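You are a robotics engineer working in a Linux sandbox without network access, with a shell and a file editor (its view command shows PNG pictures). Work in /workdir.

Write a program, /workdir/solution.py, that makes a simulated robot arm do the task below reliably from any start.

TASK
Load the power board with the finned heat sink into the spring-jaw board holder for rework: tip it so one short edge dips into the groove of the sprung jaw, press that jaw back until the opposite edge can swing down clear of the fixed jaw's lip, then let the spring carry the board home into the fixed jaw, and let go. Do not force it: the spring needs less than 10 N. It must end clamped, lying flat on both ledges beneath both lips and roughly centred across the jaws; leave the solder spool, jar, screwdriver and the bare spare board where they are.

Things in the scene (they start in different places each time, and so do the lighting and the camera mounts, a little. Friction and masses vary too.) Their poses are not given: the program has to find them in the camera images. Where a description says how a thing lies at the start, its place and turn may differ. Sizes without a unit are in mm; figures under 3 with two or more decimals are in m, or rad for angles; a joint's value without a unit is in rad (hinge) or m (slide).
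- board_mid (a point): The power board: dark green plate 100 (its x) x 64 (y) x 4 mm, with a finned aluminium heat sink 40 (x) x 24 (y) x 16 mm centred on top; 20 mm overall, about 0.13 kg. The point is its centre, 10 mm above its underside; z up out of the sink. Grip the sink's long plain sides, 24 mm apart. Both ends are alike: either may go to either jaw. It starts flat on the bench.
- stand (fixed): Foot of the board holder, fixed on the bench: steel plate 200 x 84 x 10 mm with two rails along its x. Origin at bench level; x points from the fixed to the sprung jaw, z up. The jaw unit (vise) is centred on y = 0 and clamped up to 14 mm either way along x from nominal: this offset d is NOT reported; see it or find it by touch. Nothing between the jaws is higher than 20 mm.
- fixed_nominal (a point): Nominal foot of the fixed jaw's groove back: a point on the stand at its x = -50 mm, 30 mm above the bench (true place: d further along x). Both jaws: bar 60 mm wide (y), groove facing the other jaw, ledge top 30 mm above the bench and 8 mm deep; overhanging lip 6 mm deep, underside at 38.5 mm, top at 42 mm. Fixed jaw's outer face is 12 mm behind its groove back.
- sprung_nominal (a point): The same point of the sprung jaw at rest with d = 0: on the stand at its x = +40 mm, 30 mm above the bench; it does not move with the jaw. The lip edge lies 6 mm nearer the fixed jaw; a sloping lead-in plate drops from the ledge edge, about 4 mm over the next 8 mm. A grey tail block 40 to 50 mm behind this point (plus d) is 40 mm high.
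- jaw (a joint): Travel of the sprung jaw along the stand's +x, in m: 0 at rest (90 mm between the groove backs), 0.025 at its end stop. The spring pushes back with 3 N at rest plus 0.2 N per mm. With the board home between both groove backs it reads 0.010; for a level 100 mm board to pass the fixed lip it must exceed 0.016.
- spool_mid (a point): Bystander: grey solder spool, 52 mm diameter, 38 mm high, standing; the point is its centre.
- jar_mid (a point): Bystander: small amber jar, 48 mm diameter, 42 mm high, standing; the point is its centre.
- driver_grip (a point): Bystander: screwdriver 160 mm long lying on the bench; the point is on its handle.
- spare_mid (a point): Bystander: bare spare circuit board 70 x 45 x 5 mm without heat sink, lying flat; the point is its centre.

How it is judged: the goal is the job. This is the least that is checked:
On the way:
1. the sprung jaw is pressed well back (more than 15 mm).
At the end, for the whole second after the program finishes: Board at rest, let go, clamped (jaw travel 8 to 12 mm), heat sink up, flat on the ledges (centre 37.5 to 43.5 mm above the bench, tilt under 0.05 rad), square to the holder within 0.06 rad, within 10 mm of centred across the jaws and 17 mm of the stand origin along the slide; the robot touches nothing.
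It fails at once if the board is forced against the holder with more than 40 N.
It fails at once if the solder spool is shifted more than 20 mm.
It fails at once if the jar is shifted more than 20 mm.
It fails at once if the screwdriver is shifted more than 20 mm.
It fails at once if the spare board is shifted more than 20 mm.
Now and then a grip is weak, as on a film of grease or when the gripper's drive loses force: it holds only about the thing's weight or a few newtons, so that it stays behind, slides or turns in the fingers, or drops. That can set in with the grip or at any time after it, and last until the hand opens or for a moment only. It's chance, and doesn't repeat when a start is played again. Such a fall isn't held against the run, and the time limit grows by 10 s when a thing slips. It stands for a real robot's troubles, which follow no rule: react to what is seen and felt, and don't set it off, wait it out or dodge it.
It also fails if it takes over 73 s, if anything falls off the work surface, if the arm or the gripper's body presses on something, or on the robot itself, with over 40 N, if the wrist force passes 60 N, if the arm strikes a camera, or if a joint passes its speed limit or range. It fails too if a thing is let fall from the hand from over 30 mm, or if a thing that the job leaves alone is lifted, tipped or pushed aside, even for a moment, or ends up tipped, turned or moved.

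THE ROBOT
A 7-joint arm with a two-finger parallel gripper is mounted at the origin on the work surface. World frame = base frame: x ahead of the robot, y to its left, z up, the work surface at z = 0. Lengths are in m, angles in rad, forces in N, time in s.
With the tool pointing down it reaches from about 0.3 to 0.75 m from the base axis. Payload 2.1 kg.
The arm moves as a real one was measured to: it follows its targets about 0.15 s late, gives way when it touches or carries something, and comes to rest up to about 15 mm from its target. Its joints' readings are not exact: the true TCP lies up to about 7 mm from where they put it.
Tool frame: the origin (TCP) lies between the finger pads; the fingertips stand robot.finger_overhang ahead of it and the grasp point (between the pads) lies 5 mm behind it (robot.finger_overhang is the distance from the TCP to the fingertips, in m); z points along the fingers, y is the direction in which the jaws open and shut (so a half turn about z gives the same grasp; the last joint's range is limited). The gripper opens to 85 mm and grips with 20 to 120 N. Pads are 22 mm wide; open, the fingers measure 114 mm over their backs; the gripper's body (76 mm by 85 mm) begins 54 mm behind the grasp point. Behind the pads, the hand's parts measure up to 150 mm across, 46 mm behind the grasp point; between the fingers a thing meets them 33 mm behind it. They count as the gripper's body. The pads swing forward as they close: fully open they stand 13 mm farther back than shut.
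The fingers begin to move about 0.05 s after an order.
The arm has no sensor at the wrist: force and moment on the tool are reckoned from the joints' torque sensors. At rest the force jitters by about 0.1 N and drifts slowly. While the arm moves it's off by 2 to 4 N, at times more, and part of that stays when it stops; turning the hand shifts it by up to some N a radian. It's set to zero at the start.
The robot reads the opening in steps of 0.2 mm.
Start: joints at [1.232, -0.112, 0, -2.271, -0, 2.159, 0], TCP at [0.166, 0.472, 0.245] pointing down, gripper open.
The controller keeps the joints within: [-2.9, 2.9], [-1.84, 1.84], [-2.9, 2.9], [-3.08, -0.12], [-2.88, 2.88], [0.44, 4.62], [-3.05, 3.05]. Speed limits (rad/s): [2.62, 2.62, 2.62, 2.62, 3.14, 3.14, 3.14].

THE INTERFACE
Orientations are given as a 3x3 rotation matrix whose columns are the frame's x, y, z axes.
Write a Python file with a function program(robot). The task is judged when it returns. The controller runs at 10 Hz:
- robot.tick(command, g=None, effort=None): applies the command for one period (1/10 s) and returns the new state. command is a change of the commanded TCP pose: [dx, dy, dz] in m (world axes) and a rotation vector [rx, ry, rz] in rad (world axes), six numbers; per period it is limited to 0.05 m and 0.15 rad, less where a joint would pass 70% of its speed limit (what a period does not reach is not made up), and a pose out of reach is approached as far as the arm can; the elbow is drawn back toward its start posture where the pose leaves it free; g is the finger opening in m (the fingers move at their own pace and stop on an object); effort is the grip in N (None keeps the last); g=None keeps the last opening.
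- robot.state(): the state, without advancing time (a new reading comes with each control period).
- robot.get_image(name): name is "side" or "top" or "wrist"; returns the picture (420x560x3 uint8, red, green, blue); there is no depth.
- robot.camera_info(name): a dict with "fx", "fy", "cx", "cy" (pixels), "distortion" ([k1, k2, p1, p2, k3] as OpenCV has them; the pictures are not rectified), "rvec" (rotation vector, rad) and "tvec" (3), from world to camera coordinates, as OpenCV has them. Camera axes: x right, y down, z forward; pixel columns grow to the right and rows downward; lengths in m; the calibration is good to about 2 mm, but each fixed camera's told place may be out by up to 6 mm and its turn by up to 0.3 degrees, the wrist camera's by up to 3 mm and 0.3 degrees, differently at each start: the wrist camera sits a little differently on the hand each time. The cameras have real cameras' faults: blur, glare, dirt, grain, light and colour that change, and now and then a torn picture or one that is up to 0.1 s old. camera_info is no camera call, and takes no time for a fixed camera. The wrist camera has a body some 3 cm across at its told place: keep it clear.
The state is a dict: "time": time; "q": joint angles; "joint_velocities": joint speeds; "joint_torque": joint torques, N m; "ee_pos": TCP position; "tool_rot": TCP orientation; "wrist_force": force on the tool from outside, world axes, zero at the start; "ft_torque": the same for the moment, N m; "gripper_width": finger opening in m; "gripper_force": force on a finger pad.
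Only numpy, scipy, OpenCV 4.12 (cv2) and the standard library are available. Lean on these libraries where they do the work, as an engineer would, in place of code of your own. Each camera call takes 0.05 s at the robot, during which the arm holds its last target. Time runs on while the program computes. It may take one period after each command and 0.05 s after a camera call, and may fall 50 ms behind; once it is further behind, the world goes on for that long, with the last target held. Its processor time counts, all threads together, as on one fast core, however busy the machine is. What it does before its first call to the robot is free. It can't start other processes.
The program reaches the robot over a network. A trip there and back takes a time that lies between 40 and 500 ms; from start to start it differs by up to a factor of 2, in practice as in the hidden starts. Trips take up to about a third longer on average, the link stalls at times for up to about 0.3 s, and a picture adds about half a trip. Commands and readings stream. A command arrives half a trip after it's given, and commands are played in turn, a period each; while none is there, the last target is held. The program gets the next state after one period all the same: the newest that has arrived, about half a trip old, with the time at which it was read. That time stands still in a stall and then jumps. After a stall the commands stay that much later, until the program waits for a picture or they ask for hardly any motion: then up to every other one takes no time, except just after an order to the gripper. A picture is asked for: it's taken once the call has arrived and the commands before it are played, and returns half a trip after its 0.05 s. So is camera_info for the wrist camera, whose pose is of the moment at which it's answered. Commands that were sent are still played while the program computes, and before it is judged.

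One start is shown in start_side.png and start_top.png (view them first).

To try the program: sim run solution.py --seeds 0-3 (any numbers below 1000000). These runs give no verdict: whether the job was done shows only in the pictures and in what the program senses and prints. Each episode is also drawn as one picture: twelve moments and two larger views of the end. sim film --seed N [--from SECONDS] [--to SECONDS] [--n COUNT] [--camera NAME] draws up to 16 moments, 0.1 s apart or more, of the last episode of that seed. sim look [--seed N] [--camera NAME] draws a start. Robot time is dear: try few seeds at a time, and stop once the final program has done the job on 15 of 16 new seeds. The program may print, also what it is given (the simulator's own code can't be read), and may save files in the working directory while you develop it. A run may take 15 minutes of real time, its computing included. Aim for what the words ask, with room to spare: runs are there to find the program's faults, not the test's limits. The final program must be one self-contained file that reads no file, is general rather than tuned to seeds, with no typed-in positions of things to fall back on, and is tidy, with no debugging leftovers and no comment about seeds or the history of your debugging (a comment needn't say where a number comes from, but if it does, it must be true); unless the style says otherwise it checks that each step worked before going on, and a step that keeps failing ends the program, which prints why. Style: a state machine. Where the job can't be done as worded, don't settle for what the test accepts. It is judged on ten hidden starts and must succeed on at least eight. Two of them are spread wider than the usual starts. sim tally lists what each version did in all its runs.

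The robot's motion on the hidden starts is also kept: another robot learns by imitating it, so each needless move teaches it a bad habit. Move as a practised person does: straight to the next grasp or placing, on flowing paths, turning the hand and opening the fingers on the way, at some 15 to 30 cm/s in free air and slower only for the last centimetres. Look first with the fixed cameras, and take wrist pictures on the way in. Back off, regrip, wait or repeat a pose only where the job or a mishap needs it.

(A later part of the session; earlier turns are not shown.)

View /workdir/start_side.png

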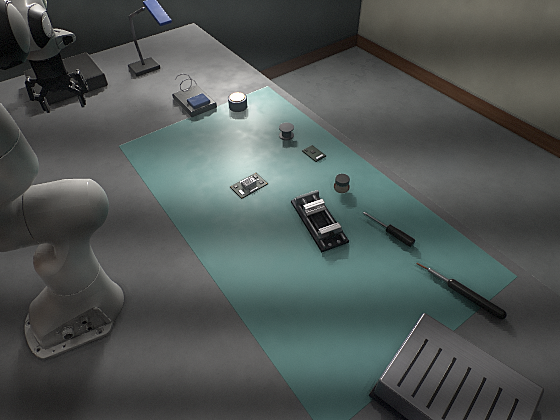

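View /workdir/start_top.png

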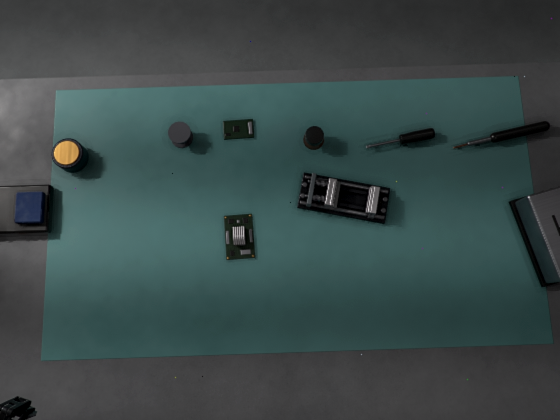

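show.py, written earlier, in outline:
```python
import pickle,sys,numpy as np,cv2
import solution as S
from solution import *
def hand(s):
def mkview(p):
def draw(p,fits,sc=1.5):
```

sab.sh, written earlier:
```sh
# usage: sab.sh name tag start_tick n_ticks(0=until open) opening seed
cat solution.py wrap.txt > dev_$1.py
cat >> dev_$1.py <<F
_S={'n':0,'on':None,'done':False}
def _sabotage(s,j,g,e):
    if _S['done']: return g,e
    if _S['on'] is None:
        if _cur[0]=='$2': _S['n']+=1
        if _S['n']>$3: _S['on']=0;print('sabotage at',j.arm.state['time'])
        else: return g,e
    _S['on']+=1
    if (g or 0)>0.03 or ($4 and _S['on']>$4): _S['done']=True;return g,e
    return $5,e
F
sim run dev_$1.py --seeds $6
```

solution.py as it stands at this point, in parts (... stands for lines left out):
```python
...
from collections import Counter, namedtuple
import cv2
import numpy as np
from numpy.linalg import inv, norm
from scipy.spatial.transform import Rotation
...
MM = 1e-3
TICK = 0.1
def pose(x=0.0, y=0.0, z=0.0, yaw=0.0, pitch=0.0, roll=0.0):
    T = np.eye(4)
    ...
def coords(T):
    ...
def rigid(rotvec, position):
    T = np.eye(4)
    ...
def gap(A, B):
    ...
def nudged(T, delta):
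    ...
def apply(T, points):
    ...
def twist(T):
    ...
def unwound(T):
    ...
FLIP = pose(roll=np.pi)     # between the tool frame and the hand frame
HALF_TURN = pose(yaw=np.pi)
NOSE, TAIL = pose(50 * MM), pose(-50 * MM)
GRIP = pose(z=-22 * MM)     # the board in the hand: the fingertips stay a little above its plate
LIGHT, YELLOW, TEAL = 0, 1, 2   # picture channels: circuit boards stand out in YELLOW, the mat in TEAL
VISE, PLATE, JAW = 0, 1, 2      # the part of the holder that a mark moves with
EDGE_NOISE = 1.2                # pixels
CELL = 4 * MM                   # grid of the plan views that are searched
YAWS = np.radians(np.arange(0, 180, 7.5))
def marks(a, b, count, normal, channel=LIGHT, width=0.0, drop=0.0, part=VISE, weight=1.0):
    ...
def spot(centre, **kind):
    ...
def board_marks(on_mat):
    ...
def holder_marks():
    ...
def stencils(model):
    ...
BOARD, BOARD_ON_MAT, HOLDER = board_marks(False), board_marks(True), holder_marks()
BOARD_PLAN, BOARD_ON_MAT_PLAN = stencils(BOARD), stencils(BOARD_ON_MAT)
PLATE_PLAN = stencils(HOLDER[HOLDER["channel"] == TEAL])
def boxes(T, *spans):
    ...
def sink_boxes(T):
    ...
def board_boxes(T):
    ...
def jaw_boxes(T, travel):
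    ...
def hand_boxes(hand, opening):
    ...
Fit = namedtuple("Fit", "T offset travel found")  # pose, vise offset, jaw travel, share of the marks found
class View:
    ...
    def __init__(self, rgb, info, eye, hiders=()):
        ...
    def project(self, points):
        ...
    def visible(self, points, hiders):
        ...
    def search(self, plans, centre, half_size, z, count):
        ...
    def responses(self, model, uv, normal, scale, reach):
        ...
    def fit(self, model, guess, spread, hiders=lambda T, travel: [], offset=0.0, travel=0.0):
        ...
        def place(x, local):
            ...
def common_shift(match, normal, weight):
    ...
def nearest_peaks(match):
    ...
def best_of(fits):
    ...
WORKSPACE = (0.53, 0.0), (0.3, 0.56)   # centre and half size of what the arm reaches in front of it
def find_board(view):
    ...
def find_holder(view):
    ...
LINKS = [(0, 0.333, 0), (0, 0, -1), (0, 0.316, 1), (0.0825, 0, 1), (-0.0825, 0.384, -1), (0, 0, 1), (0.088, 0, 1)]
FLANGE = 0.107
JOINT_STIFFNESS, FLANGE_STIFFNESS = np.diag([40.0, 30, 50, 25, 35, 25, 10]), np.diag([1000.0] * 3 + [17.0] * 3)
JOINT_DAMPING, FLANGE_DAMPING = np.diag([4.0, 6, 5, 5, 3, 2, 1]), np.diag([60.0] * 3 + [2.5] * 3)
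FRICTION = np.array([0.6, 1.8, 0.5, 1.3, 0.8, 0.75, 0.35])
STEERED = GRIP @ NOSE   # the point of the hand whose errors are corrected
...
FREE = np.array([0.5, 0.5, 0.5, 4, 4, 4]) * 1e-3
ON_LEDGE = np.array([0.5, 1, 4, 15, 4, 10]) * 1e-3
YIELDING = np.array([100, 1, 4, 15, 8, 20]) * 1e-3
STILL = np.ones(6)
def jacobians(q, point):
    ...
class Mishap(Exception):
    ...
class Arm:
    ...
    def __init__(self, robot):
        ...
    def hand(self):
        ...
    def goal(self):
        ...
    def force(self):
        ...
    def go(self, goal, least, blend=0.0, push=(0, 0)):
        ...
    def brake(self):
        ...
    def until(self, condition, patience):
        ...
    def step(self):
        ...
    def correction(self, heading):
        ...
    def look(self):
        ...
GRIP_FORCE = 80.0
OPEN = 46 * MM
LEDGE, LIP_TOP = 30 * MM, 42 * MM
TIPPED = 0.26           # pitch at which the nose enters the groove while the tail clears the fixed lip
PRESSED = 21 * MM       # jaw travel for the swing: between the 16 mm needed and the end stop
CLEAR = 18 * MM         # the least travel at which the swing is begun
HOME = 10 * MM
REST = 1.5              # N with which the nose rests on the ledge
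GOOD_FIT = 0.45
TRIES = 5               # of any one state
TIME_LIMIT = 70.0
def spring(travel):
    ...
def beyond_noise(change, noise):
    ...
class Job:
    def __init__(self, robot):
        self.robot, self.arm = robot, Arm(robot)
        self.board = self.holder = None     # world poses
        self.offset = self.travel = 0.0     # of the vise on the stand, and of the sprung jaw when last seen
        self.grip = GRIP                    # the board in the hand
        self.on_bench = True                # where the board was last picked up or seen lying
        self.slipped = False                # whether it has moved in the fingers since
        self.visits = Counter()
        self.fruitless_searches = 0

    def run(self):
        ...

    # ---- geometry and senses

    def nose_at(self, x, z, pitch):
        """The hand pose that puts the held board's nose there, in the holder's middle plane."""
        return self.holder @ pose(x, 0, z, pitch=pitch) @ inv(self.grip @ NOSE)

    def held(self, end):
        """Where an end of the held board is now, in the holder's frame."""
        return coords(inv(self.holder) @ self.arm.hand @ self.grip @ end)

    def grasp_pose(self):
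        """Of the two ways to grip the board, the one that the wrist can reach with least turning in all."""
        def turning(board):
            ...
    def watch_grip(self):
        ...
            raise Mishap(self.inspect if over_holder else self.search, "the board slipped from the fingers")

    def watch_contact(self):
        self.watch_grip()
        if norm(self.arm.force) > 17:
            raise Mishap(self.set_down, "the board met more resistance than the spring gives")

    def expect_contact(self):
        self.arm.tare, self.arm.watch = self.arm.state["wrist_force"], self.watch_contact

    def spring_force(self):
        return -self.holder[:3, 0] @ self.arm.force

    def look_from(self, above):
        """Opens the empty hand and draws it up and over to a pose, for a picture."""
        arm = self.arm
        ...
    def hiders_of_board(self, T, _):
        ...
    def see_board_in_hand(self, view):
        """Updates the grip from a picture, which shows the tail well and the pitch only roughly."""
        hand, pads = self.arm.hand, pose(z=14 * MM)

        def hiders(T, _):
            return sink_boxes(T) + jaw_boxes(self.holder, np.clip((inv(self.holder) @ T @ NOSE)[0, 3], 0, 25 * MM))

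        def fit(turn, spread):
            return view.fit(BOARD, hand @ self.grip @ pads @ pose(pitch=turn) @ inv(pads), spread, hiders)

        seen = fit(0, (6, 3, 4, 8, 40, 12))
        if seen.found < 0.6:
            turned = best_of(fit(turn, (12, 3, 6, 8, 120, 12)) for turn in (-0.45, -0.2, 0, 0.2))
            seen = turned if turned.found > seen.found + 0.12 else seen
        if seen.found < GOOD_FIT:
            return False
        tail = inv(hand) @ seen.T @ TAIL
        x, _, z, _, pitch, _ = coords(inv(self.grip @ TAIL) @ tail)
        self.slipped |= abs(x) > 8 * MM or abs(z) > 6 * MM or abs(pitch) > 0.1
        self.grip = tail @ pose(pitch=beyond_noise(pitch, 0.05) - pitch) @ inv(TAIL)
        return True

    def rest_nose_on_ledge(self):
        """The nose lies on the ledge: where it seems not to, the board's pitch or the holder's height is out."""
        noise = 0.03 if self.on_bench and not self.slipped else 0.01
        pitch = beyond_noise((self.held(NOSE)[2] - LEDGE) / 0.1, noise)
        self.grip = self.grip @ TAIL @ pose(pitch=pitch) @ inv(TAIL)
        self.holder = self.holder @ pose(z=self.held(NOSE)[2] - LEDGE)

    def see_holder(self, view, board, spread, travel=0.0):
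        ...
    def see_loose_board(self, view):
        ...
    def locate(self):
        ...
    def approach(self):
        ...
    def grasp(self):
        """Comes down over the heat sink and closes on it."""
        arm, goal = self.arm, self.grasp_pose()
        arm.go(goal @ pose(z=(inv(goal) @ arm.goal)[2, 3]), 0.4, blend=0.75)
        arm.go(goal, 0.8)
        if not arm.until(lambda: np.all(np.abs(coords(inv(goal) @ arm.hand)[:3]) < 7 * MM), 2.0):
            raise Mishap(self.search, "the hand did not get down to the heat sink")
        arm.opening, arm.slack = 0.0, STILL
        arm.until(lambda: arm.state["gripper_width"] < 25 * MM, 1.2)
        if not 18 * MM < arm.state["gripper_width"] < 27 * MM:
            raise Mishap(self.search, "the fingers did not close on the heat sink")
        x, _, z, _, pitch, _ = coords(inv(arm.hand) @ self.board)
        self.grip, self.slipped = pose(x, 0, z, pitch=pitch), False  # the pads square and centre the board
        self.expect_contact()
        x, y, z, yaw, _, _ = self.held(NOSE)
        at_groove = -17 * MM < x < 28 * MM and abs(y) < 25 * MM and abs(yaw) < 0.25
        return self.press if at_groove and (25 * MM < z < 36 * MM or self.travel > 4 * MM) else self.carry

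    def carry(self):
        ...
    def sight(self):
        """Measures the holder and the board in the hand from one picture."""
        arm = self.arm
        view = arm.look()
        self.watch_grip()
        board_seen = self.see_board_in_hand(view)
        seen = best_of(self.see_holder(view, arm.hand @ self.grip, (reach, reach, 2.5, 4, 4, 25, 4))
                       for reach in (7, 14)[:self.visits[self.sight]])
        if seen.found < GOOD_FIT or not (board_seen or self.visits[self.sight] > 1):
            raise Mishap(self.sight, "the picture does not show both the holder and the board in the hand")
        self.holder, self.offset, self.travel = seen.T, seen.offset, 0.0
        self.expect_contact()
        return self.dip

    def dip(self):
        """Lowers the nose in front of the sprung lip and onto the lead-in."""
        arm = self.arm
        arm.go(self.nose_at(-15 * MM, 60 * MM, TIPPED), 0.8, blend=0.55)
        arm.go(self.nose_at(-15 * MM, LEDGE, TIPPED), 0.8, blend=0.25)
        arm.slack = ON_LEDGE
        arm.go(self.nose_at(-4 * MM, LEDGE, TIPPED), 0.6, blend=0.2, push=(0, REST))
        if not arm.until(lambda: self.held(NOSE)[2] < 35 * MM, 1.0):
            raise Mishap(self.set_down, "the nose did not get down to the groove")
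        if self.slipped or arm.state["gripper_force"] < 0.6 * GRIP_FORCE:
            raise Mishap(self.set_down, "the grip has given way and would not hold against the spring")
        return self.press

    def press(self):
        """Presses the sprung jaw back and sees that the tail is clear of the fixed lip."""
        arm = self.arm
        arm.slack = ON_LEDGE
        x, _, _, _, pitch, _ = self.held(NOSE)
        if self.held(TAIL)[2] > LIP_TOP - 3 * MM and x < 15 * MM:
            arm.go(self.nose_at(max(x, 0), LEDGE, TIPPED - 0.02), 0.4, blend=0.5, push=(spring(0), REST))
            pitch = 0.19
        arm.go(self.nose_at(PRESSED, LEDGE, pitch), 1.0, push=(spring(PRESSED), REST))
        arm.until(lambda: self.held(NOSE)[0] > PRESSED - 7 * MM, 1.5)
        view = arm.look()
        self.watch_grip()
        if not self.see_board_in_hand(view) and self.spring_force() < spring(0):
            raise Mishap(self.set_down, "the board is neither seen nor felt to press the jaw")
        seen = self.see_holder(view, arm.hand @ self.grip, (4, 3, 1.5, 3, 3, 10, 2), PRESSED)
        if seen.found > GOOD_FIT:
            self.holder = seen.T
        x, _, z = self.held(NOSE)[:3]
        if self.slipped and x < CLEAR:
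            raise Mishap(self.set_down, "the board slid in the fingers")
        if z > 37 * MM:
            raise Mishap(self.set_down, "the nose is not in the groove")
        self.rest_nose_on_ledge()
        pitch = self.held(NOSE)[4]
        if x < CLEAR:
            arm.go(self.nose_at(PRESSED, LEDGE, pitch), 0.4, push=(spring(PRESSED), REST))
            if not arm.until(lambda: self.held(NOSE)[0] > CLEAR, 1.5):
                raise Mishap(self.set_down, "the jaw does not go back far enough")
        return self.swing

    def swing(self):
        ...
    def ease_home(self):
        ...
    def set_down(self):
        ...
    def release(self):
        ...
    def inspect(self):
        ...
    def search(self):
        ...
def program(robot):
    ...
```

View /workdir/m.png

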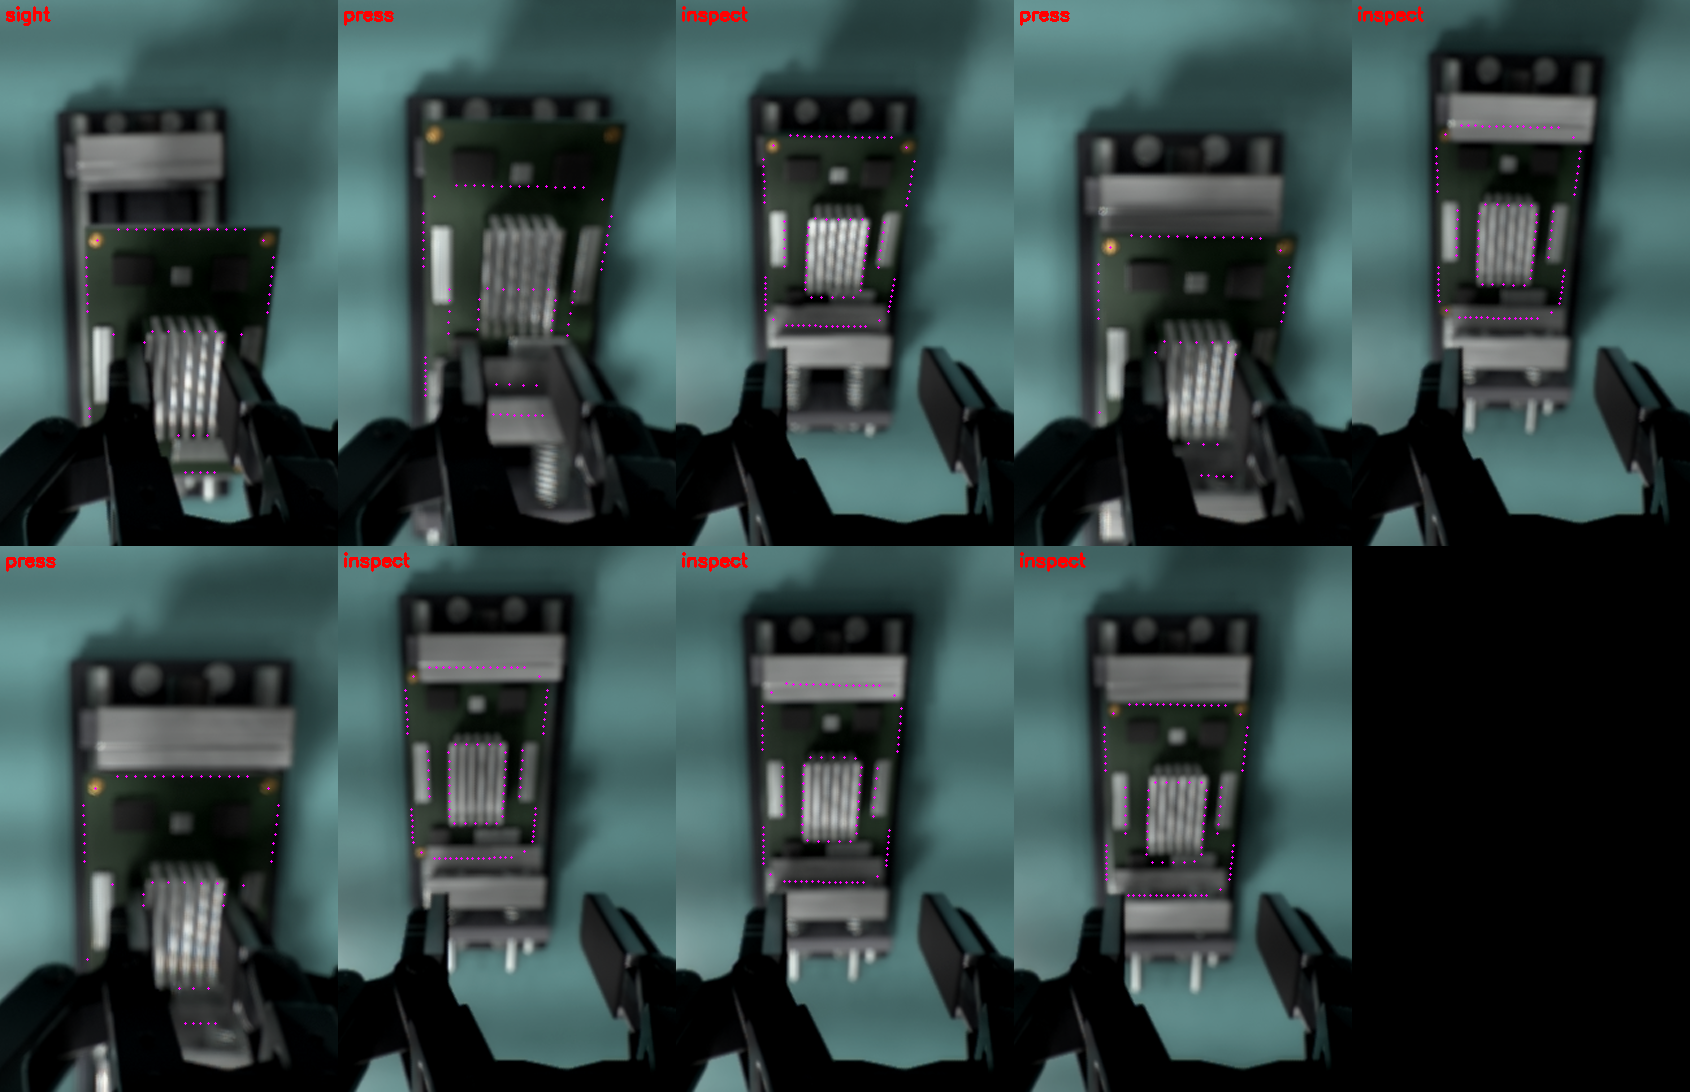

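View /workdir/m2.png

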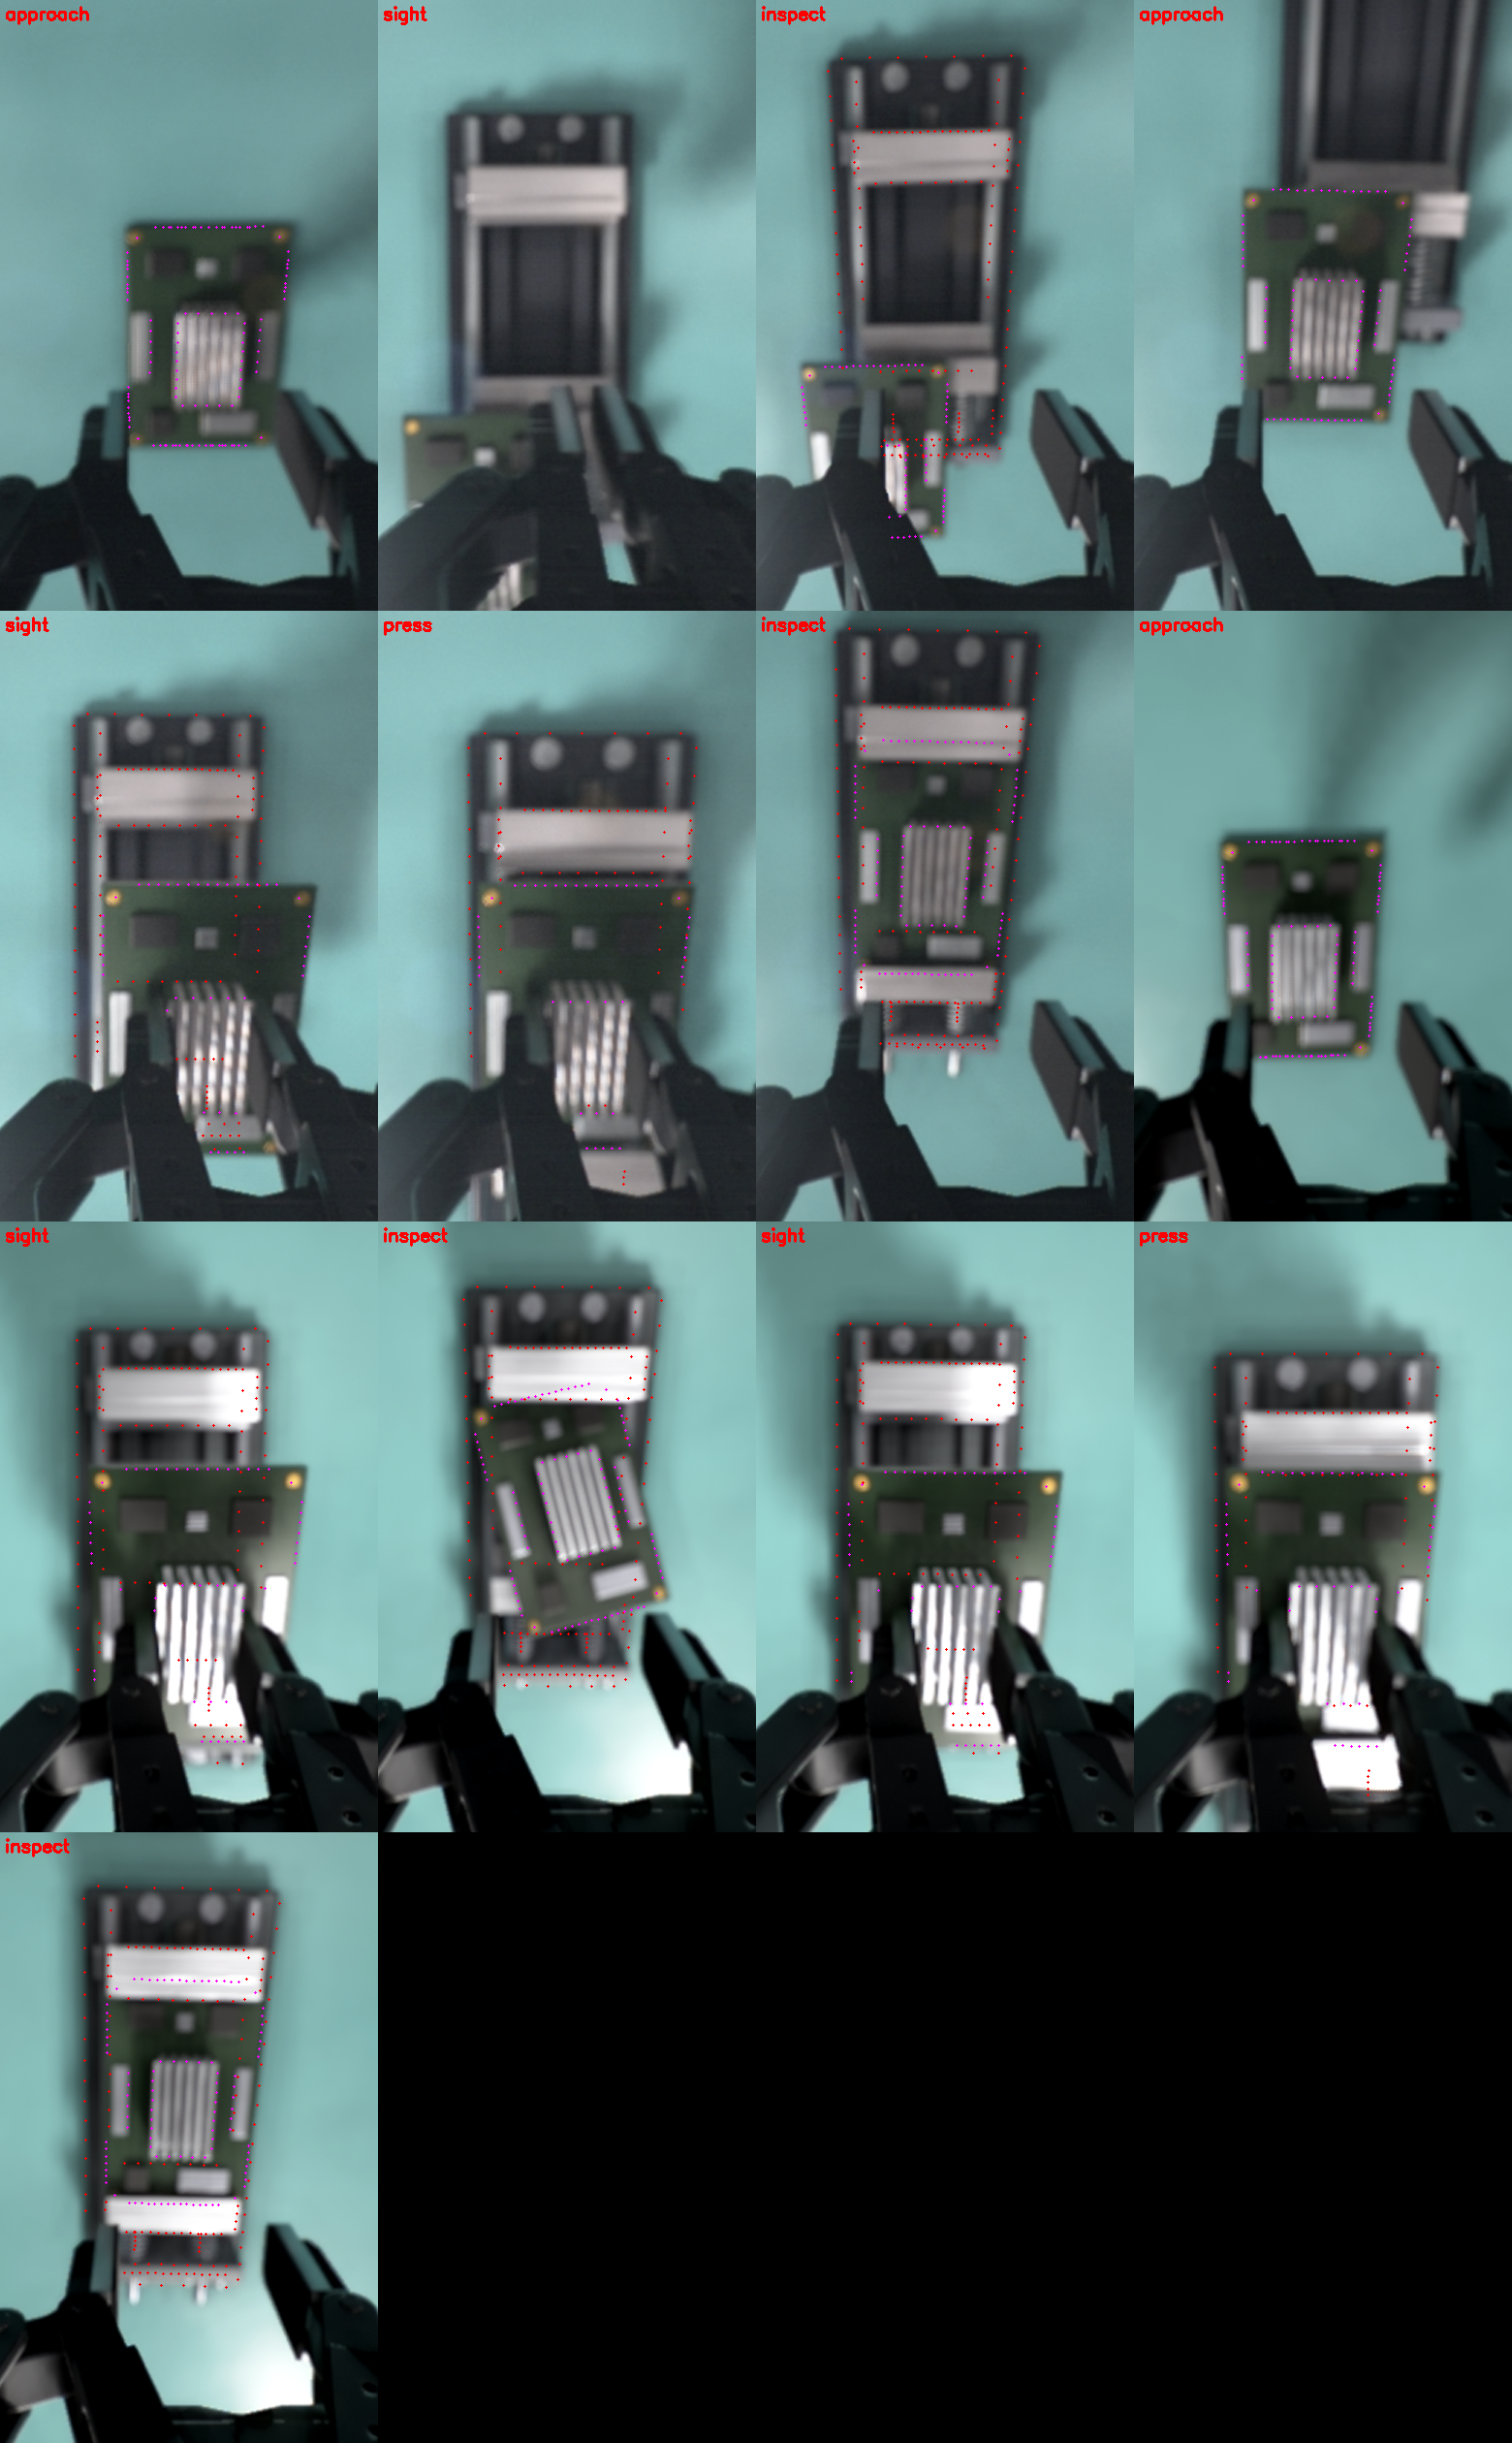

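```bash
cd /workdir; python3 - <<'E'
s=open('solution.py').read()
def rep(a,b):
    global s
    assert s.count(a)==1,(s.count(a),a)
    s=s.replace(a,b)
def cut(a,b,new):
    global s
    i=s.index(a);j=s.index(b,i);s=s[:i]+new+s[j:]
rep('''        arm.opening, arm.slack = 0.0, STILL
''','''        arm.opening, arm.slack, arm.tare = 0.0, STILL, arm.state["wrist_force"]
''')
cut('''        self.expect_contact()
        x, y, z, yaw, _, _ = self.held(NOSE)''',"    def sight",'''        self.grip_known = self.on_bench
        if self.on_bench:
            return self.carry
        arm.watch = self.watch_contact
        x, _, z = self.held(NOSE)[:3]
        in_groove = self.travel > 4 * MM and abs(x - self.travel) < 3.5 * MM and abs(z - LEDGE) < 5 * MM
        return self.press if in_groove else self.extract

    def extract(self):
        """Takes a board that lies on the holder out from beneath the lips, gently."""
        arm = self.arm
        x, y, z, yaw, pitch, roll = self.held(NOSE)
        tail_x, _, tail_z = self.held(TAIL)[:3]

        def shift(x, pitch, duration, push=0.0):
            arm.go(self.holder @ pose(x, y, z, yaw, pitch, roll) @ inv(self.grip @ NOSE), duration, push=(push, 0))

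        if abs(y) < 50 * MM and abs(yaw) < 0.6 and -30 * MM < x < 35 * MM:
            if self.travel > 4 * MM:                            # wedged between the jaws: tail out first
                arm.slack = ON_LEDGE
                shift(PRESSED, pitch, 0.9, spring(PRESSED))
                arm.until(lambda: self.held(NOSE)[0] > CLEAR, 1.0)
                shift(PRESSED, (LIP_TOP + 7 * MM - z) / 0.1, 0.9, spring(PRESSED))
                arm.slack, tail_z = STILL, LIP_TOP
            if z < 38 * MM and tail_z > 36 * MM:                # nose down: back out over the fixed lip
                shift(min(x, -21 * MM), np.arctan2(LIP_TOP + 3 * MM - z, 63 * MM), 1.1)
            elif tail_z < 38 * MM and -94 * MM < tail_x < -79 * MM:  # tail down: forward from the fixed lip
                shift(x - 77 * MM - tail_x, pitch, 0.6)
        arm.go(pose(z=15 * MM) @ arm.goal, 0.9)
        return self.carry

    def carry(self):
        """Lifts the board and carries it, tipped, to where the camera sees the fixed jaw behind it."""
        arm = self.arm
        arm.watch = self.watch_grip
        arm.go(pose(z=max(87 * MM - arm.goal[2, 3], 15 * MM)) @ arm.goal, 0.7, blend=0.6)
        arm.slack = FREE
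        arm.go(self.nose_at(28 * MM, 60 * MM, TIPPED), 1.2)
        return self.sight

''')
rep('''    def expect_contact(self):
        self.arm.tare, self.arm.watch = self.arm.state["wrist_force"], self.watch_contact

''','')
rep("        self.expect_contact()\n",'''        arm.tare, arm.watch = arm.state["wrist_force"], self.watch_contact\n''')
rep('''        self.slipped = False                # whether it has moved in the fingers since
''','''        self.grip_known = False             # it was gripped lying flat, so its pitch in the hand is sure
        self.slipped = False                # it has been seen to move in the fingers
''')
rep("abs(z) > 6 * MM or abs(pitch) > 0.1\n","abs(z) > 8 * MM or abs(pitch) > (0.1 if self.grip_known else 0.2)\n")
rep("beyond_noise(pitch, 0.05)","beyond_noise(pitch, 0.05 if self.grip_known else 0.03)")
rep("0.03 if self.on_bench and not self.slipped else 0.01","0.03 if self.grip_known and not self.slipped else 0.01")
rep('''        arm.go(self.nose_at(-15 * MM, 60 * MM, TIPPED), 0.8, blend=0.55)
        arm.go(self.nose_at(-15 * MM, LEDGE, TIPPED), 0.8, blend=0.25)
        arm.slack = ON_LEDGE
        arm.go(self.nose_at(-4 * MM, LEDGE, TIPPED), 0.6, blend=0.2, push=(0, REST))
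''','''        arm.go(self.nose_at(-12.5 * MM, 60 * MM, TIPPED), 0.8, blend=0.5)
        arm.go(self.nose_at(-12.5 * MM, LEDGE + 1 * MM, TIPPED), 0.8, blend=0.25)
        arm.slack = ON_LEDGE
        arm.go(self.nose_at(-4 * MM, self.ledge, TIPPED), 0.6, blend=0.2, push=(0, REST))
''')
rep('''    def held(self''','''    @property
    def ledge(self):
        """The height to aim the nose at: lower with an unsure grip, so that touch decides."""
        return LEDGE if self.grip_known else LEDGE - 2.5 * MM

    def held(self''')
rep("self.nose_at(max(x, 0), LEDGE,","self.nose_at(max(x, 0), self.ledge,")
rep("arm.go(self.nose_at(PRESSED, LEDGE, pitch), 1.0","arm.go(self.nose_at(PRESSED, self.ledge, pitch), 1.0")
rep('''        if not self.see_board_in_hand(view) and self.spring_force() < spring(0):
            raise Mishap(self.set_down, "the board is neither seen nor felt to press the jaw")
''','''        if self.spring_force() < 2.5:
            raise Mishap(self.release, "the spring is not felt")
        self.see_board_in_hand(view)
''')
rep("if self.slipped and x < CLEAR:","if self.slipped and (x < CLEAR or self.spring_force() < spring(HOME)):")
rep("TRIES = 5 ","TRIES = 6 ")
open('solution.py','w').write(s)
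E
sed -i 's/grasp carry sight/grasp extract carry sight/' wrap.txt
python3 - <<'E'
from show import *
L=pickle.load(open('d/r12.pkl','rb'))
for t in L['ticks']:
    v=np.abs(t['s']['joint_velocities'])/[2.62,2.62,2.62,2.62,3.14,3.14,3.14]
    if v.max()>.35: print(t['tag'],round(t['s']['time'],1),v.round(2)*100,t['s']['q'])
E
(bash sab.sh D press 7 0 0.0243 12; bash sab.sh E swing 5 0 0.0241 13; bash sab.sh F carry 8 0 0.0237 14 ) 2>&1
```

```text
approach 2.2 [10.  1. 12.  9.  1. 10. 36.] [ 1.1 -0.1 -0.2 -2.5 -0.   2.3 -0.6]
approach 2.3 [11.  4. 12.  6.  0. 10. 38.] [ 1.1 -0.1 -0.2 -2.5 -0.   2.4 -0.8]
approach 2.4 [11.  9. 12.  3.  0. 10. 38.] [ 1.  -0.1 -0.3 -2.5 -0.   2.4 -0.9]
approach 2.5 [11. 14. 10.  0.  0. 11. 37.] [ 1.  -0.1 -0.3 -2.5 -0.   2.4 -1. ]
approach 2.6 [12. 15.  8.  1.  2. 11. 37.] [ 1.  -0.  -0.3 -2.5 -0.   2.5 -1.1]
approach 2.7 [13. 15.  6.  4.  6.  9. 38.] [ 0.9  0.  -0.3 -2.5 -0.   2.5 -1.2]
approach 2.8 [15. 15.  2.  7. 11.  5. 39.] [ 0.9  0.  -0.3 -2.5  0.   2.5 -1.4]
approach 2.9 [15. 15.  0.  9. 11.  3. 36.] [ 0.9  0.1 -0.3 -2.5  0.   2.5 -1.5]
grasp 11.0 [23.  0. 11.  8. 31.  9. 50.] [-0.3  0.3 -0.1 -2.1  0.2  2.4 -1.8]
grasp 11.1 [32.  0. 14.  9. 41.  4. 67.] [-0.3  0.3 -0.1 -2.2  0.3  2.5 -2. ]
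grasp 11.2 [34.  3. 16.  4. 39.  0. 64.] [-0.4  0.3 -0.  -2.2  0.4  2.5 -2.2]
grasp 11.3 [25. 10. 13.  0. 25.  0. 43.] [-0.5  0.3 -0.  -2.2  0.5  2.5 -2.4]
carry 14.6 [21.  6. 10.  6. 31.  8. 41.] [-0.5  0.3  0.1 -2.2  0.3  2.5 -2.1]
carry 14.7 [26.  2. 15.  4. 37.  6. 49.] [-0.5  0.3  0.1 -2.2  0.2  2.5 -2. ]
carry 14.8 [28.  0. 17.  0. 39.  0. 51.] [-0.4  0.3  0.  -2.2  0.1  2.6 -1.8]
carry 14.9 [26.  0. 16.  0. 36.  0. 49.] [-0.3  0.3 -0.  -2.2 -0.   2.6 -1.7]
carry 15.0 [22.  0. 14.  1. 30.  3. 41.] [-0.3  0.3 -0.1 -2.2 -0.1  2.6 -1.5]
seed 12: ran (36.05 s, 1.18 s of it while the program computed)
  peaks (forces smoothed over 0.04 s; joint_speed as a share of its limit): {'wrist_N': 8.13, 'joint_speed': 0.4}
  printed:
    sabotage at 9.7167
    10.6 s: the spring is not felt; next: release.
    12.2 s: the board is not seated in the holder; next: grasp.
    19.2 s: the grip has given way and would not hold against the spring; next: set_down.
    21.7 s: the board is not seated in the holder; next: grasp.
    The board is clamped in the holder.
    log 14 lag 3.0000938748033765 locate@0.0 approach@0.0 grasp@3.7 carry@5.1 sight@7.1 dip@7.5 press@9.0 release@10.6 inspect@10.9 grasp@12.2 extract@13.8 carry@15.8 sight@17.3 dip@17.8 set_down@19.2 release@20.0 inspect@20.4 grasp@21.7 extract@23.5 carry@25.5 sight@27.0 dip@27.4 press@28.9 swing@30.5 ease_home@31.4 release@32.7 inspect@33.1
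seed 12 drawn, picture: /workdir/pics/film_19_12.png
1 run
seed 13: ran (22.13 s, 0.88 s of it while the program computed)
  peaks (forces smoothed over 0.04 s; joint_speed as a share of its limit): {'wrist_N': 7.17, 'joint_speed': 0.36}
  printed:
    sabotage at 12.7417
    15.2 s: the tail did not enter the fixed groove; next: press.
    The board is clamped in the holder.
    log 15 lag 3.007283645321269 locate@0.0 approach@0.0 grasp@4.6 carry@6.2 sight@8.5 dip@9.0 press@10.5 swing@12.2 ease_home@13.1 press@15.2 swing@16.7 ease_home@17.7 release@18.8 inspect@19.2
seed 13 drawn, picture: /workdir/pics/film_20_13.png
1 run
seed 14: ran (37.93 s, 1.39 s of it while the program computed)
  peaks (forces smoothed over 0.04 s; joint_speed as a share of its limit): {'wrist_N': 7.72, 'joint_speed': 0.41}
  printed:
    sabotage at 6.1167
    9.8 s: the grip has given way and would not hold against the spring; next: set_down.
    12.5 s: the board is not seated in the holder; next: grasp.
    20.2 s: the grip has given way and would not hold against the spring; next: set_down.
    22.9 s: the board is not seated in the holder; next: grasp.
    The board is clamped in the holder.
    log 16 lag 4.0 locate@0.0 approach@0.0 grasp@3.7 carry@5.3 sight@7.7 dip@8.3 set_down@9.8 release@10.6 inspect@11.0 grasp@12.5 extract@14.6 carry@16.6 sight@18.1 dip@18.6 set_down@20.2 release@21.0 inspect@21.4 grasp@22.9 extract@24.9 carry@26.9 sight@28.4 dip@29.0 press@30.6 swing@32.4 ease_home@33.5 release@34.6 inspect@35.0
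seed 14 drawn, picture: /workdir/pics/film_21_14.png
1 run
```

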